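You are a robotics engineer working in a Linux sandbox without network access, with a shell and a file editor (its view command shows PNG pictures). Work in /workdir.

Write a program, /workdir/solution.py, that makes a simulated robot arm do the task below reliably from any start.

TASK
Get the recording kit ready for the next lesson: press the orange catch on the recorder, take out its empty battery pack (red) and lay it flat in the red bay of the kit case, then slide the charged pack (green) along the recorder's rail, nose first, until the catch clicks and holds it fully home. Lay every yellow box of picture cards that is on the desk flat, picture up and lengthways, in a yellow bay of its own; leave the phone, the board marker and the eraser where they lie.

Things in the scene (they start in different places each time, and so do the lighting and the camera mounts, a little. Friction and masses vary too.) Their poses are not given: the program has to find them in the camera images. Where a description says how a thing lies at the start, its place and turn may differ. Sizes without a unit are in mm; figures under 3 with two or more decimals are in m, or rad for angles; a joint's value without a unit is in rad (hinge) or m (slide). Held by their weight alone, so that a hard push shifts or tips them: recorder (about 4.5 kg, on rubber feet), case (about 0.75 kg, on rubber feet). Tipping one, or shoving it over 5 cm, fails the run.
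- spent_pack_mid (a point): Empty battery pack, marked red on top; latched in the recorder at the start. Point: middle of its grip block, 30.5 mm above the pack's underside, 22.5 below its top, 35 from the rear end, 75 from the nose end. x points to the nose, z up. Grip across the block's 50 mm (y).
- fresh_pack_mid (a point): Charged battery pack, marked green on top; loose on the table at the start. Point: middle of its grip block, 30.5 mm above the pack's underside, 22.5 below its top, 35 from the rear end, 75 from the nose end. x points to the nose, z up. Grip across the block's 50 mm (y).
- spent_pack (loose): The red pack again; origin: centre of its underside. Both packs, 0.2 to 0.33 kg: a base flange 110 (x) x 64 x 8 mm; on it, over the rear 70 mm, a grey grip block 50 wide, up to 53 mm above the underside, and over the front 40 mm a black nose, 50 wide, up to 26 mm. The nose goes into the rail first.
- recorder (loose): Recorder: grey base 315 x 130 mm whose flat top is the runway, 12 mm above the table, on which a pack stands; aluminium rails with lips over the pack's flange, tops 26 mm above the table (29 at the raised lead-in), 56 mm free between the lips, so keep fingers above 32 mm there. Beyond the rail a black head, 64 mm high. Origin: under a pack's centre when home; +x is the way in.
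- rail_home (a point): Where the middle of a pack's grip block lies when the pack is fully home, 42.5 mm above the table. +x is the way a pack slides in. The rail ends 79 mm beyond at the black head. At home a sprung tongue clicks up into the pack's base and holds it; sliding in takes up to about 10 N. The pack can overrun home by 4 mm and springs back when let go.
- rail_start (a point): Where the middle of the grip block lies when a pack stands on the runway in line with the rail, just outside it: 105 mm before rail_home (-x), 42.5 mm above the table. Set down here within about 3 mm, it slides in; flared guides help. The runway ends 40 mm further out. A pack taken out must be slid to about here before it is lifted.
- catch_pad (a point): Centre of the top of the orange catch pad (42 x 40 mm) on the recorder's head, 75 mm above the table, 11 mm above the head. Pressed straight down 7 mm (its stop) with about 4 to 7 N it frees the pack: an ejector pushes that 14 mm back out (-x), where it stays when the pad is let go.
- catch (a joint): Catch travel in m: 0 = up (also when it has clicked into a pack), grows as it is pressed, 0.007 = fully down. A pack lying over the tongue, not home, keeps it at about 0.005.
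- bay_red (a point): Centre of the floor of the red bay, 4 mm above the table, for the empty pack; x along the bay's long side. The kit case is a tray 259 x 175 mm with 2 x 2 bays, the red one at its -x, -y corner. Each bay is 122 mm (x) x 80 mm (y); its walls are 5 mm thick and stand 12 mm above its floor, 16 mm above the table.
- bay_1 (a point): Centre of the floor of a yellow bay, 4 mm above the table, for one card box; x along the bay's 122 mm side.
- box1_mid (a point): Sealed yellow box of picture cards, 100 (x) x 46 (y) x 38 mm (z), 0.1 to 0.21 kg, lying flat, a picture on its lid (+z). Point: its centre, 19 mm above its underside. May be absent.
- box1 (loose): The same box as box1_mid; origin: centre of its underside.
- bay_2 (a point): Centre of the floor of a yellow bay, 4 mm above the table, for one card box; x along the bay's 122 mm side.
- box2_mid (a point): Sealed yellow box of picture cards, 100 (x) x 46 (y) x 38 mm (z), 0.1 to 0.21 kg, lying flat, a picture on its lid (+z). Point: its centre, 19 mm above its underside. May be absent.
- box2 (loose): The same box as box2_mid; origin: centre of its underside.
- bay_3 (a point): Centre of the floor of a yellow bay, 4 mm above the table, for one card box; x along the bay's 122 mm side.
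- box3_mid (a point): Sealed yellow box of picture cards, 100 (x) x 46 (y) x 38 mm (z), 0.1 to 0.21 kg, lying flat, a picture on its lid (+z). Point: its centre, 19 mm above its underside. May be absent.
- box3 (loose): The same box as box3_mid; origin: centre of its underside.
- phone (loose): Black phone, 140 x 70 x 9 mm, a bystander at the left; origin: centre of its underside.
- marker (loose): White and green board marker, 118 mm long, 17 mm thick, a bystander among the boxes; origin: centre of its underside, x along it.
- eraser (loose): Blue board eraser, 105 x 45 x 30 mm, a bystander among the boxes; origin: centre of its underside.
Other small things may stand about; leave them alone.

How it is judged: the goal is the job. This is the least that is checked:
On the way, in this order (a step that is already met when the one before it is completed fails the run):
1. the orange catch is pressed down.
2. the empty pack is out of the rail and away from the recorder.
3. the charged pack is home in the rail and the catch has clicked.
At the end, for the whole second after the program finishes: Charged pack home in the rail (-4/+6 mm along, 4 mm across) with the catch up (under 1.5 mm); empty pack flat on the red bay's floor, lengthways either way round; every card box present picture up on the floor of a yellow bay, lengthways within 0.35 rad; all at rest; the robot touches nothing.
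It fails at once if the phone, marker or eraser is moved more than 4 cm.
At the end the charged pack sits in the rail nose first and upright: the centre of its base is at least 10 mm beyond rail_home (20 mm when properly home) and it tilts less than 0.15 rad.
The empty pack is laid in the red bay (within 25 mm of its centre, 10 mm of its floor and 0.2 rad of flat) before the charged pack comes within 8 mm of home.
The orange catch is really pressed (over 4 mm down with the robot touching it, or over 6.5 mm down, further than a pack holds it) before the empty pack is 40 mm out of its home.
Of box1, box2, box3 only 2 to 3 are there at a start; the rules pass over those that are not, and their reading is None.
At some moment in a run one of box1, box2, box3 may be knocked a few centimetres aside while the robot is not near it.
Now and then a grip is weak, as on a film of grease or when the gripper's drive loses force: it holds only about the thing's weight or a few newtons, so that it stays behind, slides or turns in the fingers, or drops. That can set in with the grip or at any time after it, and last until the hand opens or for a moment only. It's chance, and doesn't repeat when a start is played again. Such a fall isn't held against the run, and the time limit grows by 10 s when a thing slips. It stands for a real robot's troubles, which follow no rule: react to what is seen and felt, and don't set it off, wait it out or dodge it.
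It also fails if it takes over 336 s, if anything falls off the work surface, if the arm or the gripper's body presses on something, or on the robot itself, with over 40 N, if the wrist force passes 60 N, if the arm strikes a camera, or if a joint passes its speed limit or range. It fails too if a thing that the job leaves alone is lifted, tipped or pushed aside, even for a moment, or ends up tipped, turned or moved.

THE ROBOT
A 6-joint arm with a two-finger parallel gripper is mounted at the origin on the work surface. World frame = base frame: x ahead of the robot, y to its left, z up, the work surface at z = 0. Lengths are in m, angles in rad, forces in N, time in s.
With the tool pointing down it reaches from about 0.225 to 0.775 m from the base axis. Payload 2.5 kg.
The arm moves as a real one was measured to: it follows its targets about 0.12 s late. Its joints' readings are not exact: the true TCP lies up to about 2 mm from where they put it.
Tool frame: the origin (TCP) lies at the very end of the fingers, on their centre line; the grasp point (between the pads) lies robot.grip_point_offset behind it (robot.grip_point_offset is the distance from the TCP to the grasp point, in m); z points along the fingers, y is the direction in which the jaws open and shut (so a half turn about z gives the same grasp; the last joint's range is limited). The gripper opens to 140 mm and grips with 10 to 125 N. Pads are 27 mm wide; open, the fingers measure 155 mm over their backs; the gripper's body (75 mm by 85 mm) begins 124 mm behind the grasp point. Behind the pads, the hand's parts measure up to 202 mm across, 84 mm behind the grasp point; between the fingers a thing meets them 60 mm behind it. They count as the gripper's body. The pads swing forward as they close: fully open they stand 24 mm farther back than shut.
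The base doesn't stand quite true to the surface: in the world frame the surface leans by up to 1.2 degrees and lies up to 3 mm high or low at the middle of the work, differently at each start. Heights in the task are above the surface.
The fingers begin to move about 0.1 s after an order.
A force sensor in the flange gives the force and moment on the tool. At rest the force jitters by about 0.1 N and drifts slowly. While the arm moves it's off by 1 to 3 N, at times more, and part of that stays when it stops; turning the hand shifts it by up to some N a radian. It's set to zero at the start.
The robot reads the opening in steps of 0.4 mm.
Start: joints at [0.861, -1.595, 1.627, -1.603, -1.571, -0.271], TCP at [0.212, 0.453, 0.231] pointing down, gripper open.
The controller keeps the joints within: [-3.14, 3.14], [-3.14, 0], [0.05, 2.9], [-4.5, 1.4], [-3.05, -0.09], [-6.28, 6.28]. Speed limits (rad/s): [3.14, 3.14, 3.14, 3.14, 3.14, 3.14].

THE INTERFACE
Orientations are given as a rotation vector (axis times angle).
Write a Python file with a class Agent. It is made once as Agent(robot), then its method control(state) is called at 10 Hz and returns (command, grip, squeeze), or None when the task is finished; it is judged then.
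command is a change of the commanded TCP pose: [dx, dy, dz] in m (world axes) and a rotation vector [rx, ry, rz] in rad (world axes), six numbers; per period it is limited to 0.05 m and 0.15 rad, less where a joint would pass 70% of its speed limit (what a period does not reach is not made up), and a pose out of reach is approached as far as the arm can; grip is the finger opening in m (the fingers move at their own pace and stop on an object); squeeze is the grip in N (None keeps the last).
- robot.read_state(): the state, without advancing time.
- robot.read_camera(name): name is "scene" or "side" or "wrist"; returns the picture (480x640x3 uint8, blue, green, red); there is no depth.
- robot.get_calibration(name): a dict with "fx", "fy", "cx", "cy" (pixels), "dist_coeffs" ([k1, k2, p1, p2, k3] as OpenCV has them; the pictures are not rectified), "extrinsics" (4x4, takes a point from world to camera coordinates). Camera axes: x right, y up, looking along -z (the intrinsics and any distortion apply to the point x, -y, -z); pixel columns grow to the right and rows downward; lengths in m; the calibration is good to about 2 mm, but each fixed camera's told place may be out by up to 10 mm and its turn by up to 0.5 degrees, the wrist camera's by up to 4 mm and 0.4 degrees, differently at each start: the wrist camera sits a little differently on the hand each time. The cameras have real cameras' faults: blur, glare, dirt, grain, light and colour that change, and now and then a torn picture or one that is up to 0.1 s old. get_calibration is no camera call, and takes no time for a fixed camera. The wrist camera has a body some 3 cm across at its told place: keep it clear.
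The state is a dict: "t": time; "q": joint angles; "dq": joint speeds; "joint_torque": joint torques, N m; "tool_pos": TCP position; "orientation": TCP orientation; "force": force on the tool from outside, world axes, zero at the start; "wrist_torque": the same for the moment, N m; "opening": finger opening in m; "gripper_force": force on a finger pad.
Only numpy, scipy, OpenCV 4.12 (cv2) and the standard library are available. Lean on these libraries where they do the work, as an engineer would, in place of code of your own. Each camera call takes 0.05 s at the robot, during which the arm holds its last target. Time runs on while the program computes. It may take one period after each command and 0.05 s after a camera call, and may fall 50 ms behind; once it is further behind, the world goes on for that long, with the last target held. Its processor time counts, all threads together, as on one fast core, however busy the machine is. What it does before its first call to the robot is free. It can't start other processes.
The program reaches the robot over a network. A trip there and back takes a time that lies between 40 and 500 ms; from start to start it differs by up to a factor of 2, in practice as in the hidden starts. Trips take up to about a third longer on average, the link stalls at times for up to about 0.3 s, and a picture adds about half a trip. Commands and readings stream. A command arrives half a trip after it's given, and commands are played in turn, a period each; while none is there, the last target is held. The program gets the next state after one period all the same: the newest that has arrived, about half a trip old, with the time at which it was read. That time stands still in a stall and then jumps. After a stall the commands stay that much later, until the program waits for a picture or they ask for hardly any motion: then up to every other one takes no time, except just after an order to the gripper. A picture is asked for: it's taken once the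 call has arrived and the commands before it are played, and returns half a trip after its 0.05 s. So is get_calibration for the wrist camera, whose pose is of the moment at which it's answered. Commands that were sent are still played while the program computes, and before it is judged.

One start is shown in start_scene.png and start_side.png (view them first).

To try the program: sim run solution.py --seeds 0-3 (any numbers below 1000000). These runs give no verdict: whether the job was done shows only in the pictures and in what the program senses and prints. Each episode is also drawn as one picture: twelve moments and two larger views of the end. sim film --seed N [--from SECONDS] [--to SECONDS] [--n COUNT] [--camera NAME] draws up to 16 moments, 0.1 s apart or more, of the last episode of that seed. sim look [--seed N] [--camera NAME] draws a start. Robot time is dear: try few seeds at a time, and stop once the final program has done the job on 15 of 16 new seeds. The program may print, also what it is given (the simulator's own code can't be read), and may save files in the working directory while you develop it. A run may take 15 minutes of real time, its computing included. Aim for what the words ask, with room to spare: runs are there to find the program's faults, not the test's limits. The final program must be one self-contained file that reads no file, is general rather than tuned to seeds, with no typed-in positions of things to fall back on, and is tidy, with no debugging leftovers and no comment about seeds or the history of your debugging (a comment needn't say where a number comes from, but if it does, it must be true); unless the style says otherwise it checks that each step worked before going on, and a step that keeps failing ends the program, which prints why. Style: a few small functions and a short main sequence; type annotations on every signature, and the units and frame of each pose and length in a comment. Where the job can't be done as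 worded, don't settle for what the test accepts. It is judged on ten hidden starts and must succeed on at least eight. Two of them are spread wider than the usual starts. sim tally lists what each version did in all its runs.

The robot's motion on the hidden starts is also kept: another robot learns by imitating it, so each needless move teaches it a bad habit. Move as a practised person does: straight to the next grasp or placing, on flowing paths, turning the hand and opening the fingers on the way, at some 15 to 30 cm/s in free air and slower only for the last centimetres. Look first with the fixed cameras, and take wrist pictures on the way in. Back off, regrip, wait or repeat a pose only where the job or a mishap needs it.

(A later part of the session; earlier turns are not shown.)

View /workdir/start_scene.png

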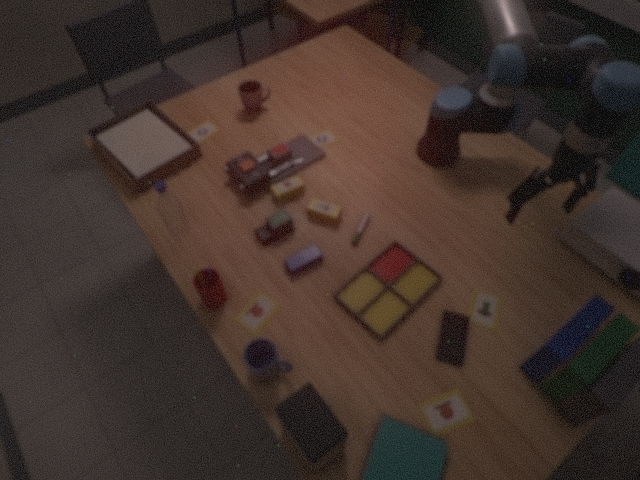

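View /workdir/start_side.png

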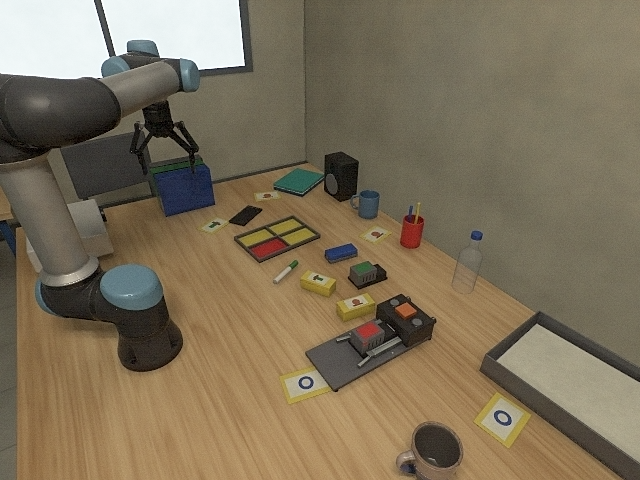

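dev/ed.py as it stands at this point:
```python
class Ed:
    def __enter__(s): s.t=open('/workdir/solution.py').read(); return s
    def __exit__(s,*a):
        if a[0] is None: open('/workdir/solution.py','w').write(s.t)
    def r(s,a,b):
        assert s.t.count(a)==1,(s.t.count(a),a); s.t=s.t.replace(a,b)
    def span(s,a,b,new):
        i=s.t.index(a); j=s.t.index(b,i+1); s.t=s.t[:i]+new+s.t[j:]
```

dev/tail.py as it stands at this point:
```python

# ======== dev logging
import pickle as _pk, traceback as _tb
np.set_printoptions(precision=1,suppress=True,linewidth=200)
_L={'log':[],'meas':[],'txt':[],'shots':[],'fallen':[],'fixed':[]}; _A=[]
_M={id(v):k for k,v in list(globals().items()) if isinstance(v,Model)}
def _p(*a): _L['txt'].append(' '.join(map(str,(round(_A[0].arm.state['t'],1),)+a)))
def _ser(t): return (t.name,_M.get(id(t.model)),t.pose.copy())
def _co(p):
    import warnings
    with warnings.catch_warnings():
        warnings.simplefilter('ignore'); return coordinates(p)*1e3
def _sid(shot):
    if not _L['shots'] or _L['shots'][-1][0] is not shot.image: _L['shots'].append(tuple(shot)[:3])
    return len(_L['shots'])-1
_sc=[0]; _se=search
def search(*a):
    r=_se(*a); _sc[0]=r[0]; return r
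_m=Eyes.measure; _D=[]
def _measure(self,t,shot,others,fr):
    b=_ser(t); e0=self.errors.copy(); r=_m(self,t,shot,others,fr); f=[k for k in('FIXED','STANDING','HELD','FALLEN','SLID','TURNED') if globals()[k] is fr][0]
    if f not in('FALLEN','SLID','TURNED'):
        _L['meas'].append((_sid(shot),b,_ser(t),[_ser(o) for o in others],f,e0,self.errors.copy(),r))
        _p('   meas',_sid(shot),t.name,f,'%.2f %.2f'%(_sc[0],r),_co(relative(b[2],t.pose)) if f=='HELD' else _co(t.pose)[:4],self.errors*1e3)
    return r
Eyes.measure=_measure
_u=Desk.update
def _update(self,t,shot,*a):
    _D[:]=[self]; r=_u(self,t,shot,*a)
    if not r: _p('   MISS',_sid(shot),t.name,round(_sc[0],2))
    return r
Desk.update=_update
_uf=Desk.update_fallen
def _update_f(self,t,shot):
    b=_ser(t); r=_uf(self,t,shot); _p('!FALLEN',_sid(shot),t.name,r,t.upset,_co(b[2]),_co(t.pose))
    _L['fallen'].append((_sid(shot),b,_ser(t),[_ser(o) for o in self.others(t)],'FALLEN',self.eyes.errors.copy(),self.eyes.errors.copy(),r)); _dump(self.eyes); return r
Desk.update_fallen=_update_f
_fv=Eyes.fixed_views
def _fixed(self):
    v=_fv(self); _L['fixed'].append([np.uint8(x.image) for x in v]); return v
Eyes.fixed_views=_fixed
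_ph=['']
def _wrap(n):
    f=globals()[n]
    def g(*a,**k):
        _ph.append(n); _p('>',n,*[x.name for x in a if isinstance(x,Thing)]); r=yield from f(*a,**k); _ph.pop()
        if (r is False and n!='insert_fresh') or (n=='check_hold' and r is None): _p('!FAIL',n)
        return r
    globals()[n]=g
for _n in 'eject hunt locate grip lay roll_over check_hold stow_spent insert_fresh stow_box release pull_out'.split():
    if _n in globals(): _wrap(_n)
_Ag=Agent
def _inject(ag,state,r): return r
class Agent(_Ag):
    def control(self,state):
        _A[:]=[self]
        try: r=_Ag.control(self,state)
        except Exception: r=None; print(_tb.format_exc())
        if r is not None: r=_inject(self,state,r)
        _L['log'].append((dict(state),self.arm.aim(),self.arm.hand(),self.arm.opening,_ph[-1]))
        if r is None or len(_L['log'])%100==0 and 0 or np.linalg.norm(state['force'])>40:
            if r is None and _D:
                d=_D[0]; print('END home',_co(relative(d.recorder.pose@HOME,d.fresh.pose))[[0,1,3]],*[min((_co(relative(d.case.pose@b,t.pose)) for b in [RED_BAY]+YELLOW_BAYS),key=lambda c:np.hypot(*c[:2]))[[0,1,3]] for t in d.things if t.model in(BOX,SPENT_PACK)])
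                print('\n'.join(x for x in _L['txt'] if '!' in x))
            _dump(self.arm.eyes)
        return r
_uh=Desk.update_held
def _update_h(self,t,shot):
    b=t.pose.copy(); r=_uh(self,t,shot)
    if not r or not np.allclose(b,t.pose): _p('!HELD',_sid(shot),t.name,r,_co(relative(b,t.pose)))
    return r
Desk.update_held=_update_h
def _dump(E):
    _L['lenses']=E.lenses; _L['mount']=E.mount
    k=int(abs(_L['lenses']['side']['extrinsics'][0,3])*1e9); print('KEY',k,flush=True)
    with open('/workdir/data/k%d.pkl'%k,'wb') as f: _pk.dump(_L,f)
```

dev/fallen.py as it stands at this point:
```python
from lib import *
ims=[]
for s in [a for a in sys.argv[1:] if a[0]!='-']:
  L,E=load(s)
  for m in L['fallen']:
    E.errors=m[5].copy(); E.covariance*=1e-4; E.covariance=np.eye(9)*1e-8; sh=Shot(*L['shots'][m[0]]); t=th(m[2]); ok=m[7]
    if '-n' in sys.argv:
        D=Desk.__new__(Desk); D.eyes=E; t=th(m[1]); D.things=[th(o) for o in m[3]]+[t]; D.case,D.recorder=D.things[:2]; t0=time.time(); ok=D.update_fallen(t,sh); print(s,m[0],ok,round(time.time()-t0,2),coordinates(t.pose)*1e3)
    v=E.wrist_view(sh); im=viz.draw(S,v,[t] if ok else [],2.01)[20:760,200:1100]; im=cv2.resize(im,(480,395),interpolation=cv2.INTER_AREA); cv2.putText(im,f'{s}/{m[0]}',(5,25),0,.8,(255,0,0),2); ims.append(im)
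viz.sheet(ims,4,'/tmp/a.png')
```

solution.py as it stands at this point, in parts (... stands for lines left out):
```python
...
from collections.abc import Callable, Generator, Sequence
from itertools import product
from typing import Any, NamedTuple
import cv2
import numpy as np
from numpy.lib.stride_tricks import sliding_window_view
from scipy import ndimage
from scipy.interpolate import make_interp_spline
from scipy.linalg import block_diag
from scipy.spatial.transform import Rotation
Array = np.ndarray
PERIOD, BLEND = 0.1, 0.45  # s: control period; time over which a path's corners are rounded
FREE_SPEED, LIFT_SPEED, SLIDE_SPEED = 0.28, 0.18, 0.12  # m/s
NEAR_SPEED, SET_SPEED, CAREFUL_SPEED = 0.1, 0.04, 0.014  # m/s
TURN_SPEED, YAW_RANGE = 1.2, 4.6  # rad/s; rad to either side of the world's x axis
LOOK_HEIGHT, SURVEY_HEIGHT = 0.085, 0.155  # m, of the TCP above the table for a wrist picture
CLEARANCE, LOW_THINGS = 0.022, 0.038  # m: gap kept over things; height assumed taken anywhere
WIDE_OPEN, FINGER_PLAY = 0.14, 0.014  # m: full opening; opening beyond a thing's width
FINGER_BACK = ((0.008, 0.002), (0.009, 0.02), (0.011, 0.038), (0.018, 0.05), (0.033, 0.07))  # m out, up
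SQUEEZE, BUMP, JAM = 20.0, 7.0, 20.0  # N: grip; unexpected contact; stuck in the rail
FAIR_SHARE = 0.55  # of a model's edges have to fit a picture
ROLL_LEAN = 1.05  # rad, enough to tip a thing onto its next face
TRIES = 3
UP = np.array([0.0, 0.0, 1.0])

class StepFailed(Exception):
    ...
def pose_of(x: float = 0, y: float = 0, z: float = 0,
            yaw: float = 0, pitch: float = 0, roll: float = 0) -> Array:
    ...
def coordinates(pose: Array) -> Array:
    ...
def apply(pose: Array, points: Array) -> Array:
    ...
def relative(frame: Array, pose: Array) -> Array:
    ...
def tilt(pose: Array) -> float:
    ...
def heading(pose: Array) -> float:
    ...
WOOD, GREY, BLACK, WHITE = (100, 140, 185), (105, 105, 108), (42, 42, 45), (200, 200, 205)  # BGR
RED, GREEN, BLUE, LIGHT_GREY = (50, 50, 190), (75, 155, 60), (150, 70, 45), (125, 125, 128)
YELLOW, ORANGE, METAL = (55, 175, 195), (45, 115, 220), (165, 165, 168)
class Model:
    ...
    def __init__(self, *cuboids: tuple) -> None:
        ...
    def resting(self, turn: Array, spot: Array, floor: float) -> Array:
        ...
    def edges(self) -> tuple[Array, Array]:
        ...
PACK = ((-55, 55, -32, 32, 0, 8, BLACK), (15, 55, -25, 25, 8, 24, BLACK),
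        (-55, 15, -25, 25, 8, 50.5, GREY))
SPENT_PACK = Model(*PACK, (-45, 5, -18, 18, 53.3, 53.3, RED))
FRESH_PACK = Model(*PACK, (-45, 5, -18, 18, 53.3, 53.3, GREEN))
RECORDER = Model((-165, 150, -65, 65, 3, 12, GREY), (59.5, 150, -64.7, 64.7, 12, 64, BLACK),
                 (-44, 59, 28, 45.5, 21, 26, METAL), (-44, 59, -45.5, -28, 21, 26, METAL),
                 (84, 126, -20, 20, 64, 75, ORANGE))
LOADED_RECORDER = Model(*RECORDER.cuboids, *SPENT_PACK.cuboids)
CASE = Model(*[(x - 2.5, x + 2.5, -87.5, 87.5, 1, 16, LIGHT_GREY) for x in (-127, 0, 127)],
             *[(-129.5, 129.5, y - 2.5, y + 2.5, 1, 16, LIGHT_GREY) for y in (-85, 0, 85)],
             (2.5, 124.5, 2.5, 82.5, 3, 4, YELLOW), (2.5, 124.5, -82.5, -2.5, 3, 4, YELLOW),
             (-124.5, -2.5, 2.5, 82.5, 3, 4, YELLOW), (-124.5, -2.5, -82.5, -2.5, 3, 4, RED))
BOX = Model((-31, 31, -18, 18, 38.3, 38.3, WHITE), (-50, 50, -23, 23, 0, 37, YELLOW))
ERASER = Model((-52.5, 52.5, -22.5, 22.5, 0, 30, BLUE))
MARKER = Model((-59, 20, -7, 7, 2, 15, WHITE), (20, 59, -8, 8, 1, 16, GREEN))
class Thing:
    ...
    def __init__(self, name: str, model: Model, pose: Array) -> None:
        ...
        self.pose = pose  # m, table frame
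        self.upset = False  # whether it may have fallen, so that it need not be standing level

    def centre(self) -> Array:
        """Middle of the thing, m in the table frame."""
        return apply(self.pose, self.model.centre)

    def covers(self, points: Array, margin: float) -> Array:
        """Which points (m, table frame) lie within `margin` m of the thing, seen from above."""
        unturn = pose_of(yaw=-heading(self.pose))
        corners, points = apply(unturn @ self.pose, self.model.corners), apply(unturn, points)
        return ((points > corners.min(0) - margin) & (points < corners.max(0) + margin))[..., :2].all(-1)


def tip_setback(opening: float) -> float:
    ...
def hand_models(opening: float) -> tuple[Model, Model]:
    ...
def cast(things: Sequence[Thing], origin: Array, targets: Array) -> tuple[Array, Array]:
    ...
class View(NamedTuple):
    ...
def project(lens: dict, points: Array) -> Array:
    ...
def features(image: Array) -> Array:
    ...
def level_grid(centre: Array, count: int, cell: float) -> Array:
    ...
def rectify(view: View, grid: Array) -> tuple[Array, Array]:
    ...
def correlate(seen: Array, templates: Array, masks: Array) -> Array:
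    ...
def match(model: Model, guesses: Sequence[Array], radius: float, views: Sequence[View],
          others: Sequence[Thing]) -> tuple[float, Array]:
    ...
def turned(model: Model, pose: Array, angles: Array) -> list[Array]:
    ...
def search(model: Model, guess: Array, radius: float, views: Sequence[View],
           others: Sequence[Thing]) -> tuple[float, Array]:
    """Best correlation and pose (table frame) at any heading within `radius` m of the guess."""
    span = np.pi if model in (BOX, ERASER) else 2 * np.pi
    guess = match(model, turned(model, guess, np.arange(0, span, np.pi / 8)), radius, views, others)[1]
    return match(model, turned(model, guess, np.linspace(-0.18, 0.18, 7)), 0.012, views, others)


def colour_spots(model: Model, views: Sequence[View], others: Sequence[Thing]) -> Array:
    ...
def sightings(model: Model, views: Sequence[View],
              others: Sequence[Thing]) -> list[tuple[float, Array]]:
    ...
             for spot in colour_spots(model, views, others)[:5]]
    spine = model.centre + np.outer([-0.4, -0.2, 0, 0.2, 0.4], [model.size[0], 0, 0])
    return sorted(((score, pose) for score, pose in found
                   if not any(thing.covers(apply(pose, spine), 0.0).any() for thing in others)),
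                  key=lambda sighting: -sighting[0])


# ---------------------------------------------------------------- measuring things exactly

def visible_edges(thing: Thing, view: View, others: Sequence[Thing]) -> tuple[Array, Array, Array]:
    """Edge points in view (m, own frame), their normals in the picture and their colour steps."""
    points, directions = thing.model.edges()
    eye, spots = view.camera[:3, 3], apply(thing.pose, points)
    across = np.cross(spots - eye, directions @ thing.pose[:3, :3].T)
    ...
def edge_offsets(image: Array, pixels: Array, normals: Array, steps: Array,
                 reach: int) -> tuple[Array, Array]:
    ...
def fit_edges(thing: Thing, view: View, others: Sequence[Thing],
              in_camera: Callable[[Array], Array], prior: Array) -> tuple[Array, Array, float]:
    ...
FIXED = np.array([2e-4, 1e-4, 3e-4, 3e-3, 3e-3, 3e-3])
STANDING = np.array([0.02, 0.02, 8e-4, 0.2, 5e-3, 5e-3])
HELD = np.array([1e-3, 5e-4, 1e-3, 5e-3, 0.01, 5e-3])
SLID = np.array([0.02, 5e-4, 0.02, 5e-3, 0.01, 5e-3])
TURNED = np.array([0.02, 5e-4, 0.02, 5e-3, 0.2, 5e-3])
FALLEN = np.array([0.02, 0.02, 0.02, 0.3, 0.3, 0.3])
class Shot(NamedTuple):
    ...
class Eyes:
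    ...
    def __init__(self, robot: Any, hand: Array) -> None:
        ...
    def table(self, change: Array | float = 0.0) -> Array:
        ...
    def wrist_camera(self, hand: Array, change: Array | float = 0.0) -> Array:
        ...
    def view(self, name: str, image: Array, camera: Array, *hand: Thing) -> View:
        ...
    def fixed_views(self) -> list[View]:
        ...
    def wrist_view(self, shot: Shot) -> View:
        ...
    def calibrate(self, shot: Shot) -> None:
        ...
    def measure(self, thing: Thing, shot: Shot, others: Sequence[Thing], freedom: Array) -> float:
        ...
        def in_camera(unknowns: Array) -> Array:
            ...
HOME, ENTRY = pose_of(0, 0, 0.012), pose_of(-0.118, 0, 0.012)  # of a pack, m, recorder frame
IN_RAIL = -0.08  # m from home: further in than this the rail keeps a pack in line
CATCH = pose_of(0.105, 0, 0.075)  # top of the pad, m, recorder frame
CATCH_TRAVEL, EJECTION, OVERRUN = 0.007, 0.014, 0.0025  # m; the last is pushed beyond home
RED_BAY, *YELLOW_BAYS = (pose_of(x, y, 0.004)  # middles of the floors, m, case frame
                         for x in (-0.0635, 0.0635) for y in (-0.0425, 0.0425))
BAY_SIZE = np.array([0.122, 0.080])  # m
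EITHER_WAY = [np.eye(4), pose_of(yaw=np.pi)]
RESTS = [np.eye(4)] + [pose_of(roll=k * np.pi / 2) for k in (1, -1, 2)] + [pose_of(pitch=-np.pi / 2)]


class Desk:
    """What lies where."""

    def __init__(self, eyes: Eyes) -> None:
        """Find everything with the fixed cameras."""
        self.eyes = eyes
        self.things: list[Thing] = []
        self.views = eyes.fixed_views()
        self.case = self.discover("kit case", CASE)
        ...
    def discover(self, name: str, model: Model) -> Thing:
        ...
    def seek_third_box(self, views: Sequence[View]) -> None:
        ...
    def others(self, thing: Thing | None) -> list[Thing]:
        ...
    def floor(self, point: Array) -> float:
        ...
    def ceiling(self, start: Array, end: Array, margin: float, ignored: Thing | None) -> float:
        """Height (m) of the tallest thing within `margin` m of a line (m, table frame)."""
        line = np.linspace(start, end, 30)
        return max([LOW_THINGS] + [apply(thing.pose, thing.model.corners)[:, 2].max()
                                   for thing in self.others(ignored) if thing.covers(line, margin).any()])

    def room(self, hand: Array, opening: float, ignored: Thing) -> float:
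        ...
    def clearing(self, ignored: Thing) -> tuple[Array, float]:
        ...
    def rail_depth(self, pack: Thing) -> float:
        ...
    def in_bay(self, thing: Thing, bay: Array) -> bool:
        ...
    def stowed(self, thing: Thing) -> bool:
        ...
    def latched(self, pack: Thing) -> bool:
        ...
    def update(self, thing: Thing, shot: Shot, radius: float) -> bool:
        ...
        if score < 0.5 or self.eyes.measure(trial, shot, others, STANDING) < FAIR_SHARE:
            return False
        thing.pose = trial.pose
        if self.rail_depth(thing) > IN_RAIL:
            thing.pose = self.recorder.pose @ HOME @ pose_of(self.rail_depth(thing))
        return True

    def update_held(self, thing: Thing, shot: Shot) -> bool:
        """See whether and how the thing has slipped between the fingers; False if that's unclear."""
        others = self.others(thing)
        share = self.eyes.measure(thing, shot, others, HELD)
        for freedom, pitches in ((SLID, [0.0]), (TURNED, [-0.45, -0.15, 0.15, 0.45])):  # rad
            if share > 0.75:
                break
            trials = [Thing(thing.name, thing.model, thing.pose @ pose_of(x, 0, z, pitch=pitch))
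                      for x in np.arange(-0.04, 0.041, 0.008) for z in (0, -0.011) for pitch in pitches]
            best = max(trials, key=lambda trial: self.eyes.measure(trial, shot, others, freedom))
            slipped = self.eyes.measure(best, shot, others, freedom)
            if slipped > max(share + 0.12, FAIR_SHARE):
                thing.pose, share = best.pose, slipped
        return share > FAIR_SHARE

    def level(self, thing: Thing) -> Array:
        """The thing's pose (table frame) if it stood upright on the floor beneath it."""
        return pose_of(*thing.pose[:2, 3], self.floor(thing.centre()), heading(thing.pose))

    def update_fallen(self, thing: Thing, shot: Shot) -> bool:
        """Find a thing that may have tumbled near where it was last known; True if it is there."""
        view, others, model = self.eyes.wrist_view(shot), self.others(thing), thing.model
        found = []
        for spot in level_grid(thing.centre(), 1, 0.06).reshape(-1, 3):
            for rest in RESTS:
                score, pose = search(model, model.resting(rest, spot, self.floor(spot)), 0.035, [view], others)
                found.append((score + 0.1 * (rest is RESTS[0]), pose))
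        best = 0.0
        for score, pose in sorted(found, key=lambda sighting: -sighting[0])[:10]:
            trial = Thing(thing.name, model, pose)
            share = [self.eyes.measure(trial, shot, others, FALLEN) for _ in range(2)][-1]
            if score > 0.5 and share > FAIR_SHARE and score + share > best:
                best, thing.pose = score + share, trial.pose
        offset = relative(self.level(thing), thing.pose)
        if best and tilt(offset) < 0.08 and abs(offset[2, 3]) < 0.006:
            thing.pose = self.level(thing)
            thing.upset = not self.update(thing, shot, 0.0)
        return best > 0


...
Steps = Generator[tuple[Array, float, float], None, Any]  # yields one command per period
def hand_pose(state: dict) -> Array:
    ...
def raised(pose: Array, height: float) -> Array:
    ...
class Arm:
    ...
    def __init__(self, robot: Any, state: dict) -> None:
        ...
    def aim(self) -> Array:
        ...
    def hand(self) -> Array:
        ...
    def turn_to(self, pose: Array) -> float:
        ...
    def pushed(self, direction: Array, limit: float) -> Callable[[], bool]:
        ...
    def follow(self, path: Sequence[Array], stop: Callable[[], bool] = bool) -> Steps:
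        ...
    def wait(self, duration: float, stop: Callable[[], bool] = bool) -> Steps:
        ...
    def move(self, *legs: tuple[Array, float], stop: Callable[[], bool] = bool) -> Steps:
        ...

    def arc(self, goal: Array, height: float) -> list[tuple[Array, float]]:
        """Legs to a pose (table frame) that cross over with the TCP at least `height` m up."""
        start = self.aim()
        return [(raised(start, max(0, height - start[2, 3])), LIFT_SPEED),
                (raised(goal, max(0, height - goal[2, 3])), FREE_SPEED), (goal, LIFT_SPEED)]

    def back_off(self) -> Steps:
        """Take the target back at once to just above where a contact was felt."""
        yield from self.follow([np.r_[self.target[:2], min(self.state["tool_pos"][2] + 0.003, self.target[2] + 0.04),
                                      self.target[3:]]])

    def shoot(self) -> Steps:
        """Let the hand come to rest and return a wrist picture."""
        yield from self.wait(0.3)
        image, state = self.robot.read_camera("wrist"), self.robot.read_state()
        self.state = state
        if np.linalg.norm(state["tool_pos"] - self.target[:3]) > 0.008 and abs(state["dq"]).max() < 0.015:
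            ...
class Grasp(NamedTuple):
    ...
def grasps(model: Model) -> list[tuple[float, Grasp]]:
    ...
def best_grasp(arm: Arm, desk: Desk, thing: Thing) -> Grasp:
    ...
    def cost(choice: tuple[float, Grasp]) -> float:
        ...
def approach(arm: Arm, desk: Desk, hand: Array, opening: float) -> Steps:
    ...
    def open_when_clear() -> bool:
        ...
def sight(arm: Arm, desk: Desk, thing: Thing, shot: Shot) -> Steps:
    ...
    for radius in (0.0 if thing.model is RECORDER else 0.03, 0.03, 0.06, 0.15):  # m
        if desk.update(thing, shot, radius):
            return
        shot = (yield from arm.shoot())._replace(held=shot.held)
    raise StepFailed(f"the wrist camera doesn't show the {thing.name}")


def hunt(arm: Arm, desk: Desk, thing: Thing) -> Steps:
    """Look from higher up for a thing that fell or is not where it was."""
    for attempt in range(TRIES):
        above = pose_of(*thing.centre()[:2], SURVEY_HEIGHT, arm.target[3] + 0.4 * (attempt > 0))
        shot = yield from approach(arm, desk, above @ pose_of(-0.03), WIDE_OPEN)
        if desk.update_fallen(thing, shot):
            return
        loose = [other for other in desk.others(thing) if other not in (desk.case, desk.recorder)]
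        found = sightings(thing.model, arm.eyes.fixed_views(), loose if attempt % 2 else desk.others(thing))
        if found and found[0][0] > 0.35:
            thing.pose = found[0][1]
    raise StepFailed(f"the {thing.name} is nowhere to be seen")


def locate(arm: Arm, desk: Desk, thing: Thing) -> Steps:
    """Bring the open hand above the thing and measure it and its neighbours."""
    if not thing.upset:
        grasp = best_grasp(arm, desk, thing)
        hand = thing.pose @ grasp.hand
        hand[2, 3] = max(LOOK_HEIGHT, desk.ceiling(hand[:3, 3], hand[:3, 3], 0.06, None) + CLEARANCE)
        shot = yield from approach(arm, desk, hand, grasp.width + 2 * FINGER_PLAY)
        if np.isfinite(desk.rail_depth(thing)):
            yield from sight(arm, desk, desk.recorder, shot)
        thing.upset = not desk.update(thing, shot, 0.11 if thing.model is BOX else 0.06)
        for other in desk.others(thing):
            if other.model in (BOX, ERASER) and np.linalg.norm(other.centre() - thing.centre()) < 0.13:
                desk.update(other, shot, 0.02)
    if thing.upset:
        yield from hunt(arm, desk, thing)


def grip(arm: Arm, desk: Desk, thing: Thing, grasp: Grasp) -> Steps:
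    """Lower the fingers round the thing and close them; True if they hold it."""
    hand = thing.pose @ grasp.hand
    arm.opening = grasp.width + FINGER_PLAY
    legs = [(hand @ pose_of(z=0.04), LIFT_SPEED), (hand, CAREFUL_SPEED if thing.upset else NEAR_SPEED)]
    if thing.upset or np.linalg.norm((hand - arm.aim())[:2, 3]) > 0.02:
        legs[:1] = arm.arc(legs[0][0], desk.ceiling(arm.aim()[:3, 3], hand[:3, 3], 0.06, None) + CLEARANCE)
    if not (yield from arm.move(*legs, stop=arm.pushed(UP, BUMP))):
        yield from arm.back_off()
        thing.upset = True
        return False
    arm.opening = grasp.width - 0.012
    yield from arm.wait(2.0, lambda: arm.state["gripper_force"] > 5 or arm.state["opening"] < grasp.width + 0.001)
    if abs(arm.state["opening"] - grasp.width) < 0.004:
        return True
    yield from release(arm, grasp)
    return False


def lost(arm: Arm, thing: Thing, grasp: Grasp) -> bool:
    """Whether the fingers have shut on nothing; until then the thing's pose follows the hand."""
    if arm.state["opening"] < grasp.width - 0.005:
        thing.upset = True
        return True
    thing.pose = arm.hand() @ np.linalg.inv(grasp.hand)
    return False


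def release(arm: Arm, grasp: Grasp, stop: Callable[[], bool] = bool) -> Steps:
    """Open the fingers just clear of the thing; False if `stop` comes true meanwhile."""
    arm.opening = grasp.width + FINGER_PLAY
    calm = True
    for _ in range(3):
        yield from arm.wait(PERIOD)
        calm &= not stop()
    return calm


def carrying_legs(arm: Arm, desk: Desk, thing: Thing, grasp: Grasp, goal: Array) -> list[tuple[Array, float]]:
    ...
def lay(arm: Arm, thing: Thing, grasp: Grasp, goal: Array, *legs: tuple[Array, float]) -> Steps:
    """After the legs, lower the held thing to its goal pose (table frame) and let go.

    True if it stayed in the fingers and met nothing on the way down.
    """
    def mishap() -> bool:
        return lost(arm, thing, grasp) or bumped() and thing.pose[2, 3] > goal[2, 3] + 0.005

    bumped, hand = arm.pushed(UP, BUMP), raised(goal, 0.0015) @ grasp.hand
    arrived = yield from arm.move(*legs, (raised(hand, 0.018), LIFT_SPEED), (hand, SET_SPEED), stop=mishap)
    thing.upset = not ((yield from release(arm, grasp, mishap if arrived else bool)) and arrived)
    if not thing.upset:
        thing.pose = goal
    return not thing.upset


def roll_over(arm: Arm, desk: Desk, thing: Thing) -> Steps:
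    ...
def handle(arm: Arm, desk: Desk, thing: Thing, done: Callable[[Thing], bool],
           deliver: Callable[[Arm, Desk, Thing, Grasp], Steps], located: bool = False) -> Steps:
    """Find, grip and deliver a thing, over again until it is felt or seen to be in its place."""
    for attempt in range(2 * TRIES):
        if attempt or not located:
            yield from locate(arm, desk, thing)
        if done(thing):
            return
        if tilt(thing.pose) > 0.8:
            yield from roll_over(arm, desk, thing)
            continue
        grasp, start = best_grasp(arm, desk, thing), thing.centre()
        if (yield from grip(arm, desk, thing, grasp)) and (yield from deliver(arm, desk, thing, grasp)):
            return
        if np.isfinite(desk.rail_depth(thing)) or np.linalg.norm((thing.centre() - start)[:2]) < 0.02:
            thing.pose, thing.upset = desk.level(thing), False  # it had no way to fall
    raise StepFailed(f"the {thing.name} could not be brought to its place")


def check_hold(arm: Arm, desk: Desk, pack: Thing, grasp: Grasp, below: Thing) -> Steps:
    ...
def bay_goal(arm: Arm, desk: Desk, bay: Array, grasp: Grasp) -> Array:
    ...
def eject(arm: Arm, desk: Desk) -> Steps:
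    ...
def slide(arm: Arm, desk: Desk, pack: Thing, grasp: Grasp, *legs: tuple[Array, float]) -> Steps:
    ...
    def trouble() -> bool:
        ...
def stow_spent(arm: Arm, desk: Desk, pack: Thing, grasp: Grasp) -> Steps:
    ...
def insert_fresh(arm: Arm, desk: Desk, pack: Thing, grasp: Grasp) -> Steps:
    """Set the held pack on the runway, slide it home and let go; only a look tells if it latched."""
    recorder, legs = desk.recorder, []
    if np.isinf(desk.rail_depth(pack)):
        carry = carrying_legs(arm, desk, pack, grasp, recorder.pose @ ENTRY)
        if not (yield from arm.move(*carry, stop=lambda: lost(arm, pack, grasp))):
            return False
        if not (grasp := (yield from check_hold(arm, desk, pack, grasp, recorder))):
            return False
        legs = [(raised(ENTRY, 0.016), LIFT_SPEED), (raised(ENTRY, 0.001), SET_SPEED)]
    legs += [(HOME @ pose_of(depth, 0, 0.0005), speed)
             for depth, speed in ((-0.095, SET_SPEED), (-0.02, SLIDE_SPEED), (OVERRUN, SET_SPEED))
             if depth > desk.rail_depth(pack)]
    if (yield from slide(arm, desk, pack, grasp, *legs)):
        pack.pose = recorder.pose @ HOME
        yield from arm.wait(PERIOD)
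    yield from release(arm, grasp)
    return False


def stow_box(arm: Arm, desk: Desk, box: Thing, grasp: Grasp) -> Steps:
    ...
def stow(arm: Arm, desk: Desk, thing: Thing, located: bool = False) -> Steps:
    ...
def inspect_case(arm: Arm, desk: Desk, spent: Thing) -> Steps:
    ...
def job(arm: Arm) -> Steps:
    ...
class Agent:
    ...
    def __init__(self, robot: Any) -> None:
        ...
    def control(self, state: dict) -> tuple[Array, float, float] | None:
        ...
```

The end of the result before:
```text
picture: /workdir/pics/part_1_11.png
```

```bash
cd /workdir/dev; python3 - <<'E'
import pickle,collections
for s in (9,10,12,13):
    L=pickle.load(open(f'../data/run{s}.pkl','rb')); print(sorted(collections.Counter(round(st['opening']*1e3,1) for st,*_ in L['log'] if st['gripper_force']>10).items()))
from ed import Ed
with Ed() as e:
    e.r('''# ---------------------------------------------------------------- measuring''','''def evidence(thing: Thing, view: View, others: Sequence[Thing]) -> float:
    """How much of a picture the thing accounts for that the other things don't."""
    grid = level_grid(thing.centre(), 24, 0.003)
    seen, shown = rectify(view, grid)
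    drawn = (cast(things, view.camera[:3, 3], grid.reshape(-1, 3))[1].reshape(grid.shape)
             for things in (others, [thing, *others]))
    absent, present = (features(cv2.GaussianBlur(image, (3, 3), 0.7)) for image in drawn)
    signature = (present - absent)[shown]
    surprise = (seen - np.median(seen - present, axis=(0, 1)) - absent)[shown]
    return float(np.sum(signature * surprise) / (np.linalg.norm(signature) + 1e-6))


# ---------------------------------------------------------------- measuring''')
    e.span("    def update_fallen","        offset = relative(self.level",'''    def update_fallen(self, thing: Thing, shots: Sequence[Shot]) -> bool:
        """Find a thing that may have tumbled near where it was last known; True if it is there."""
        views = [self.eyes.wrist_view(shot) for shot in shots]
        others, model = self.others(thing), thing.model
        guesses = [model.resting(rest, spot, self.floor(spot))
                   for spot in level_grid(thing.centre(), 1, 0.06).reshape(-1, 3) for rest in RESTS]
        trials = [Thing(thing.name, model, search(model, guess, 0.035, views[-1:], others)[1])
                  for guess in guesses]
        trials.sort(key=lambda trial: -evidence(trial, views[-1], others))
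        best = 0.0
        for trial in [*trials[:16], Thing(thing.name, model, thing.pose)]:
            share = [self.eyes.measure(trial, shots[-1], others, FALLEN) for _ in range(3)][-1]
            merit = share * np.mean([evidence(trial, view, others) for view in views])
            if share > FAIR_SHARE and merit > max(best, 1.0) and trial.corners()[:, 2].min() > -0.007:
                best, thing.pose = merit, trial.pose
''')
    e.r("    def covers(",'''    def corners(self) -> Array:
        """Corners of the thing's cuboids, m in the table frame."""
        return apply(self.pose, self.model.corners)

    def covers(''')
    e.r("apply(thing.pose, thing.model.corners)[:, 2].max()","thing.corners()[:, 2].max()")
    e.span("RESTS = ","\n\nclass Desk",'''RESTS = ([pose_of(roll=roll) for roll in (0, 0.6, -0.6, np.pi / 2, -np.pi / 2, np.pi)]
         + [pose_of(pitch=pitch) for pitch in (0.35, -0.35, -np.pi / 2)])  # ways to lie after a fall
''')
    e.r("if model in (BOX, ERASER) else","if model in (BOX, ERASER) and tilt(guess) < 0.1 else")
    e.span("def hunt(","def locate(",'''def hunt(arm: Arm, desk: Desk, thing: Thing) -> Steps:
    """Look from higher up for a thing that fell or has moved; from two sides if it has tumbled."""
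    for attempt in range(TRIES):
        above = pose_of(*thing.centre()[:2], SURVEY_HEIGHT, arm.target[3] + 0.4 * attempt) @ pose_of(-0.03)
        shots = [(yield from approach(arm, desk, above, WIDE_OPEN))]
        desk.update_neighbours(thing, shots[0])
        if desk.update_fallen(thing, shots):
            if not thing.upset:
                return
            sight_line = (thing.centre() - arm.eyes.wrist_camera(shots[0].hand)[:3, 3]) * [1, 1, 0]
            across = pose_of(yaw=heading(thing.pose))[:3, 1]
            beyond = pose_of(*sight_line + np.copysign(0.09, sight_line @ across) * across) @ above
            shots.append((yield from approach(arm, desk, beyond, WIDE_OPEN)))
            if desk.update_fallen(thing, shots):
                return
        found = sightings(thing.model, arm.eyes.fixed_views(), desk.others(thing))
        if found and found[0][0] > 0.4:
            thing.pose = found[0][1]
    raise StepFailed(f"the {thing.name} is nowhere to be seen")


''')
    e.span("        for other in desk.others(thing):\n            if other.model in (BOX, ERASER)","    if thing.upset:\n        yield from hunt","        desk.update_neighbours(thing, shot)\n")
    e.r("    def update_held(",'''    def update_neighbours(self, thing: Thing, shot: Shot) -> None:
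        """Measure again what lies close to the thing."""
        for other in self.others(thing):
            if other.model in (BOX, ERASER) and other.covers(thing.centre(), 0.09):
                self.update(other, shot, 0.025)
        if self.case.covers(thing.centre(), 0.0):
            self.update(self.case, shot, 0.0)

    def update_held(''')
    e.r("arm.opening = grasp.width - 0.012","arm.opening = grasp.width - PINCH")
    e.r('''    if abs(arm.state["opening"] - grasp.width) < 0.004:''','''    if -0.7 * PINCH < arm.state["opening"] - grasp.width < PINCH:''')
    e.r("< grasp.width - 0.005:","< grasp.width - 0.7 * PINCH:")
    e.r("FINGER_BACK =","PINCH = 0.0035  # m: so little closing past a thing's width lets the fingers slip back over it\nFINGER_BACK =")
    e.r("(raised(hand, 0.018), LIFT_SPEED), (hand, SET_SPEED), stop=mishap)\n","(raised(hand, 0.022), NEAR_SPEED), (hand, SET_SPEED), stop=mishap)\n    if not arrived:\n        yield from arm.back_off()\n")
    e.r("(raised(ENTRY, 0.016), LIFT_SPEED)","(raised(ENTRY, 0.022), NEAR_SPEED)")
    e.r('''        yield from arm.wait(PERIOD)
    yield from release(arm, grasp)''','''        yield from arm.wait(PERIOD)
    else:
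        yield from arm.back_off()
    yield from release(arm, grasp)''')
    e.span("    def back_off","    def shoot",'''    def back_off(self) -> Steps:
        """Cancel a descent at once: raise the target to the height at which the hand last was."""
        rise = np.clip(self.state["tool_pos"][2] - self.target[2], 0, 0.04)  # m
        yield from self.follow([self.target + [0, 0, rise, 0, 0, 0]])

''')
    e.r("grasp, start = best_grasp(arm, desk, thing), thing.centre()","grasp, start, stood = best_grasp(arm, desk, thing), thing.centre(), not thing.upset")
    e.r("or np.linalg.norm((thing.centre() - start)[:2]) < 0.02:","or stood and np.hypot(*(thing.centre() - start)[:2]) < 0.02:")
E
sed -i 's/def _update_f(self,t,shot):/def _update_f(self,t,shots):/; s/r=_uf(self,t,shot);/shot=shots[-1]; r=_uf(self,t,shots);/' tail.py; sed -i 's/D.update_fallen(t,sh); print(s,m\[0\],ok,/D.update_fallen(t,[sh]); print(s,m[0],ok,round(evidence(t,E.wrist_view(sh),D.others(t)),1),/' fallen.py; python3 fallen.py 8 11 12 13 -n
```

View /tmp/a.png

```text
[(44.8, 1), (45.1, 63), (48.9, 22), (49.2, 117)]
[(45.1, 65), (49.2, 145)]
[(45.1, 58), (49.2, 153), (99.2, 33), (99.6, 43), (100.0, 30), (100.3, 3), (114.1, 2)]
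[(44.0, 1), (44.8, 1), (45.1, 73), (45.9, 25), (49.2, 161), (89.5, 2), (89.9, 1), (99.2, 41), (99.6, 5)]
8 11 True 4.7 1.79 [ 471.2   85.4   -2.1 -761.6   17.2  101.8]
Traceback (most recent call last):
  File "/workdir/dev/fallen.py", line 8, in <module>
    D=Desk.__new__(Desk); D.eyes=E; t=th(m[1]); D.things=[th(o) for o in m[3]]+[t]; D.case,D.recorder=D.things[:2]; t0=time.time(); ok=D.update_fallen(t,[sh]); print(s,m[0],ok,round(evidence(t,E.wrist_view(sh),D.others(t)),1),round(time.time()-t0,2),coordinates(t.pose)*1e3)
                                                                                                                                       ~~~~~~~~~~~~~~~^^^^^^^^
  File "/workdir/dev/../solution.py", line 661, in update_fallen
    thing.upset = not self.update(thing, shot, 0.0)
                                         ^^^^
NameError: name 'shot' is not defined. Did you mean: 'Shot'?
```

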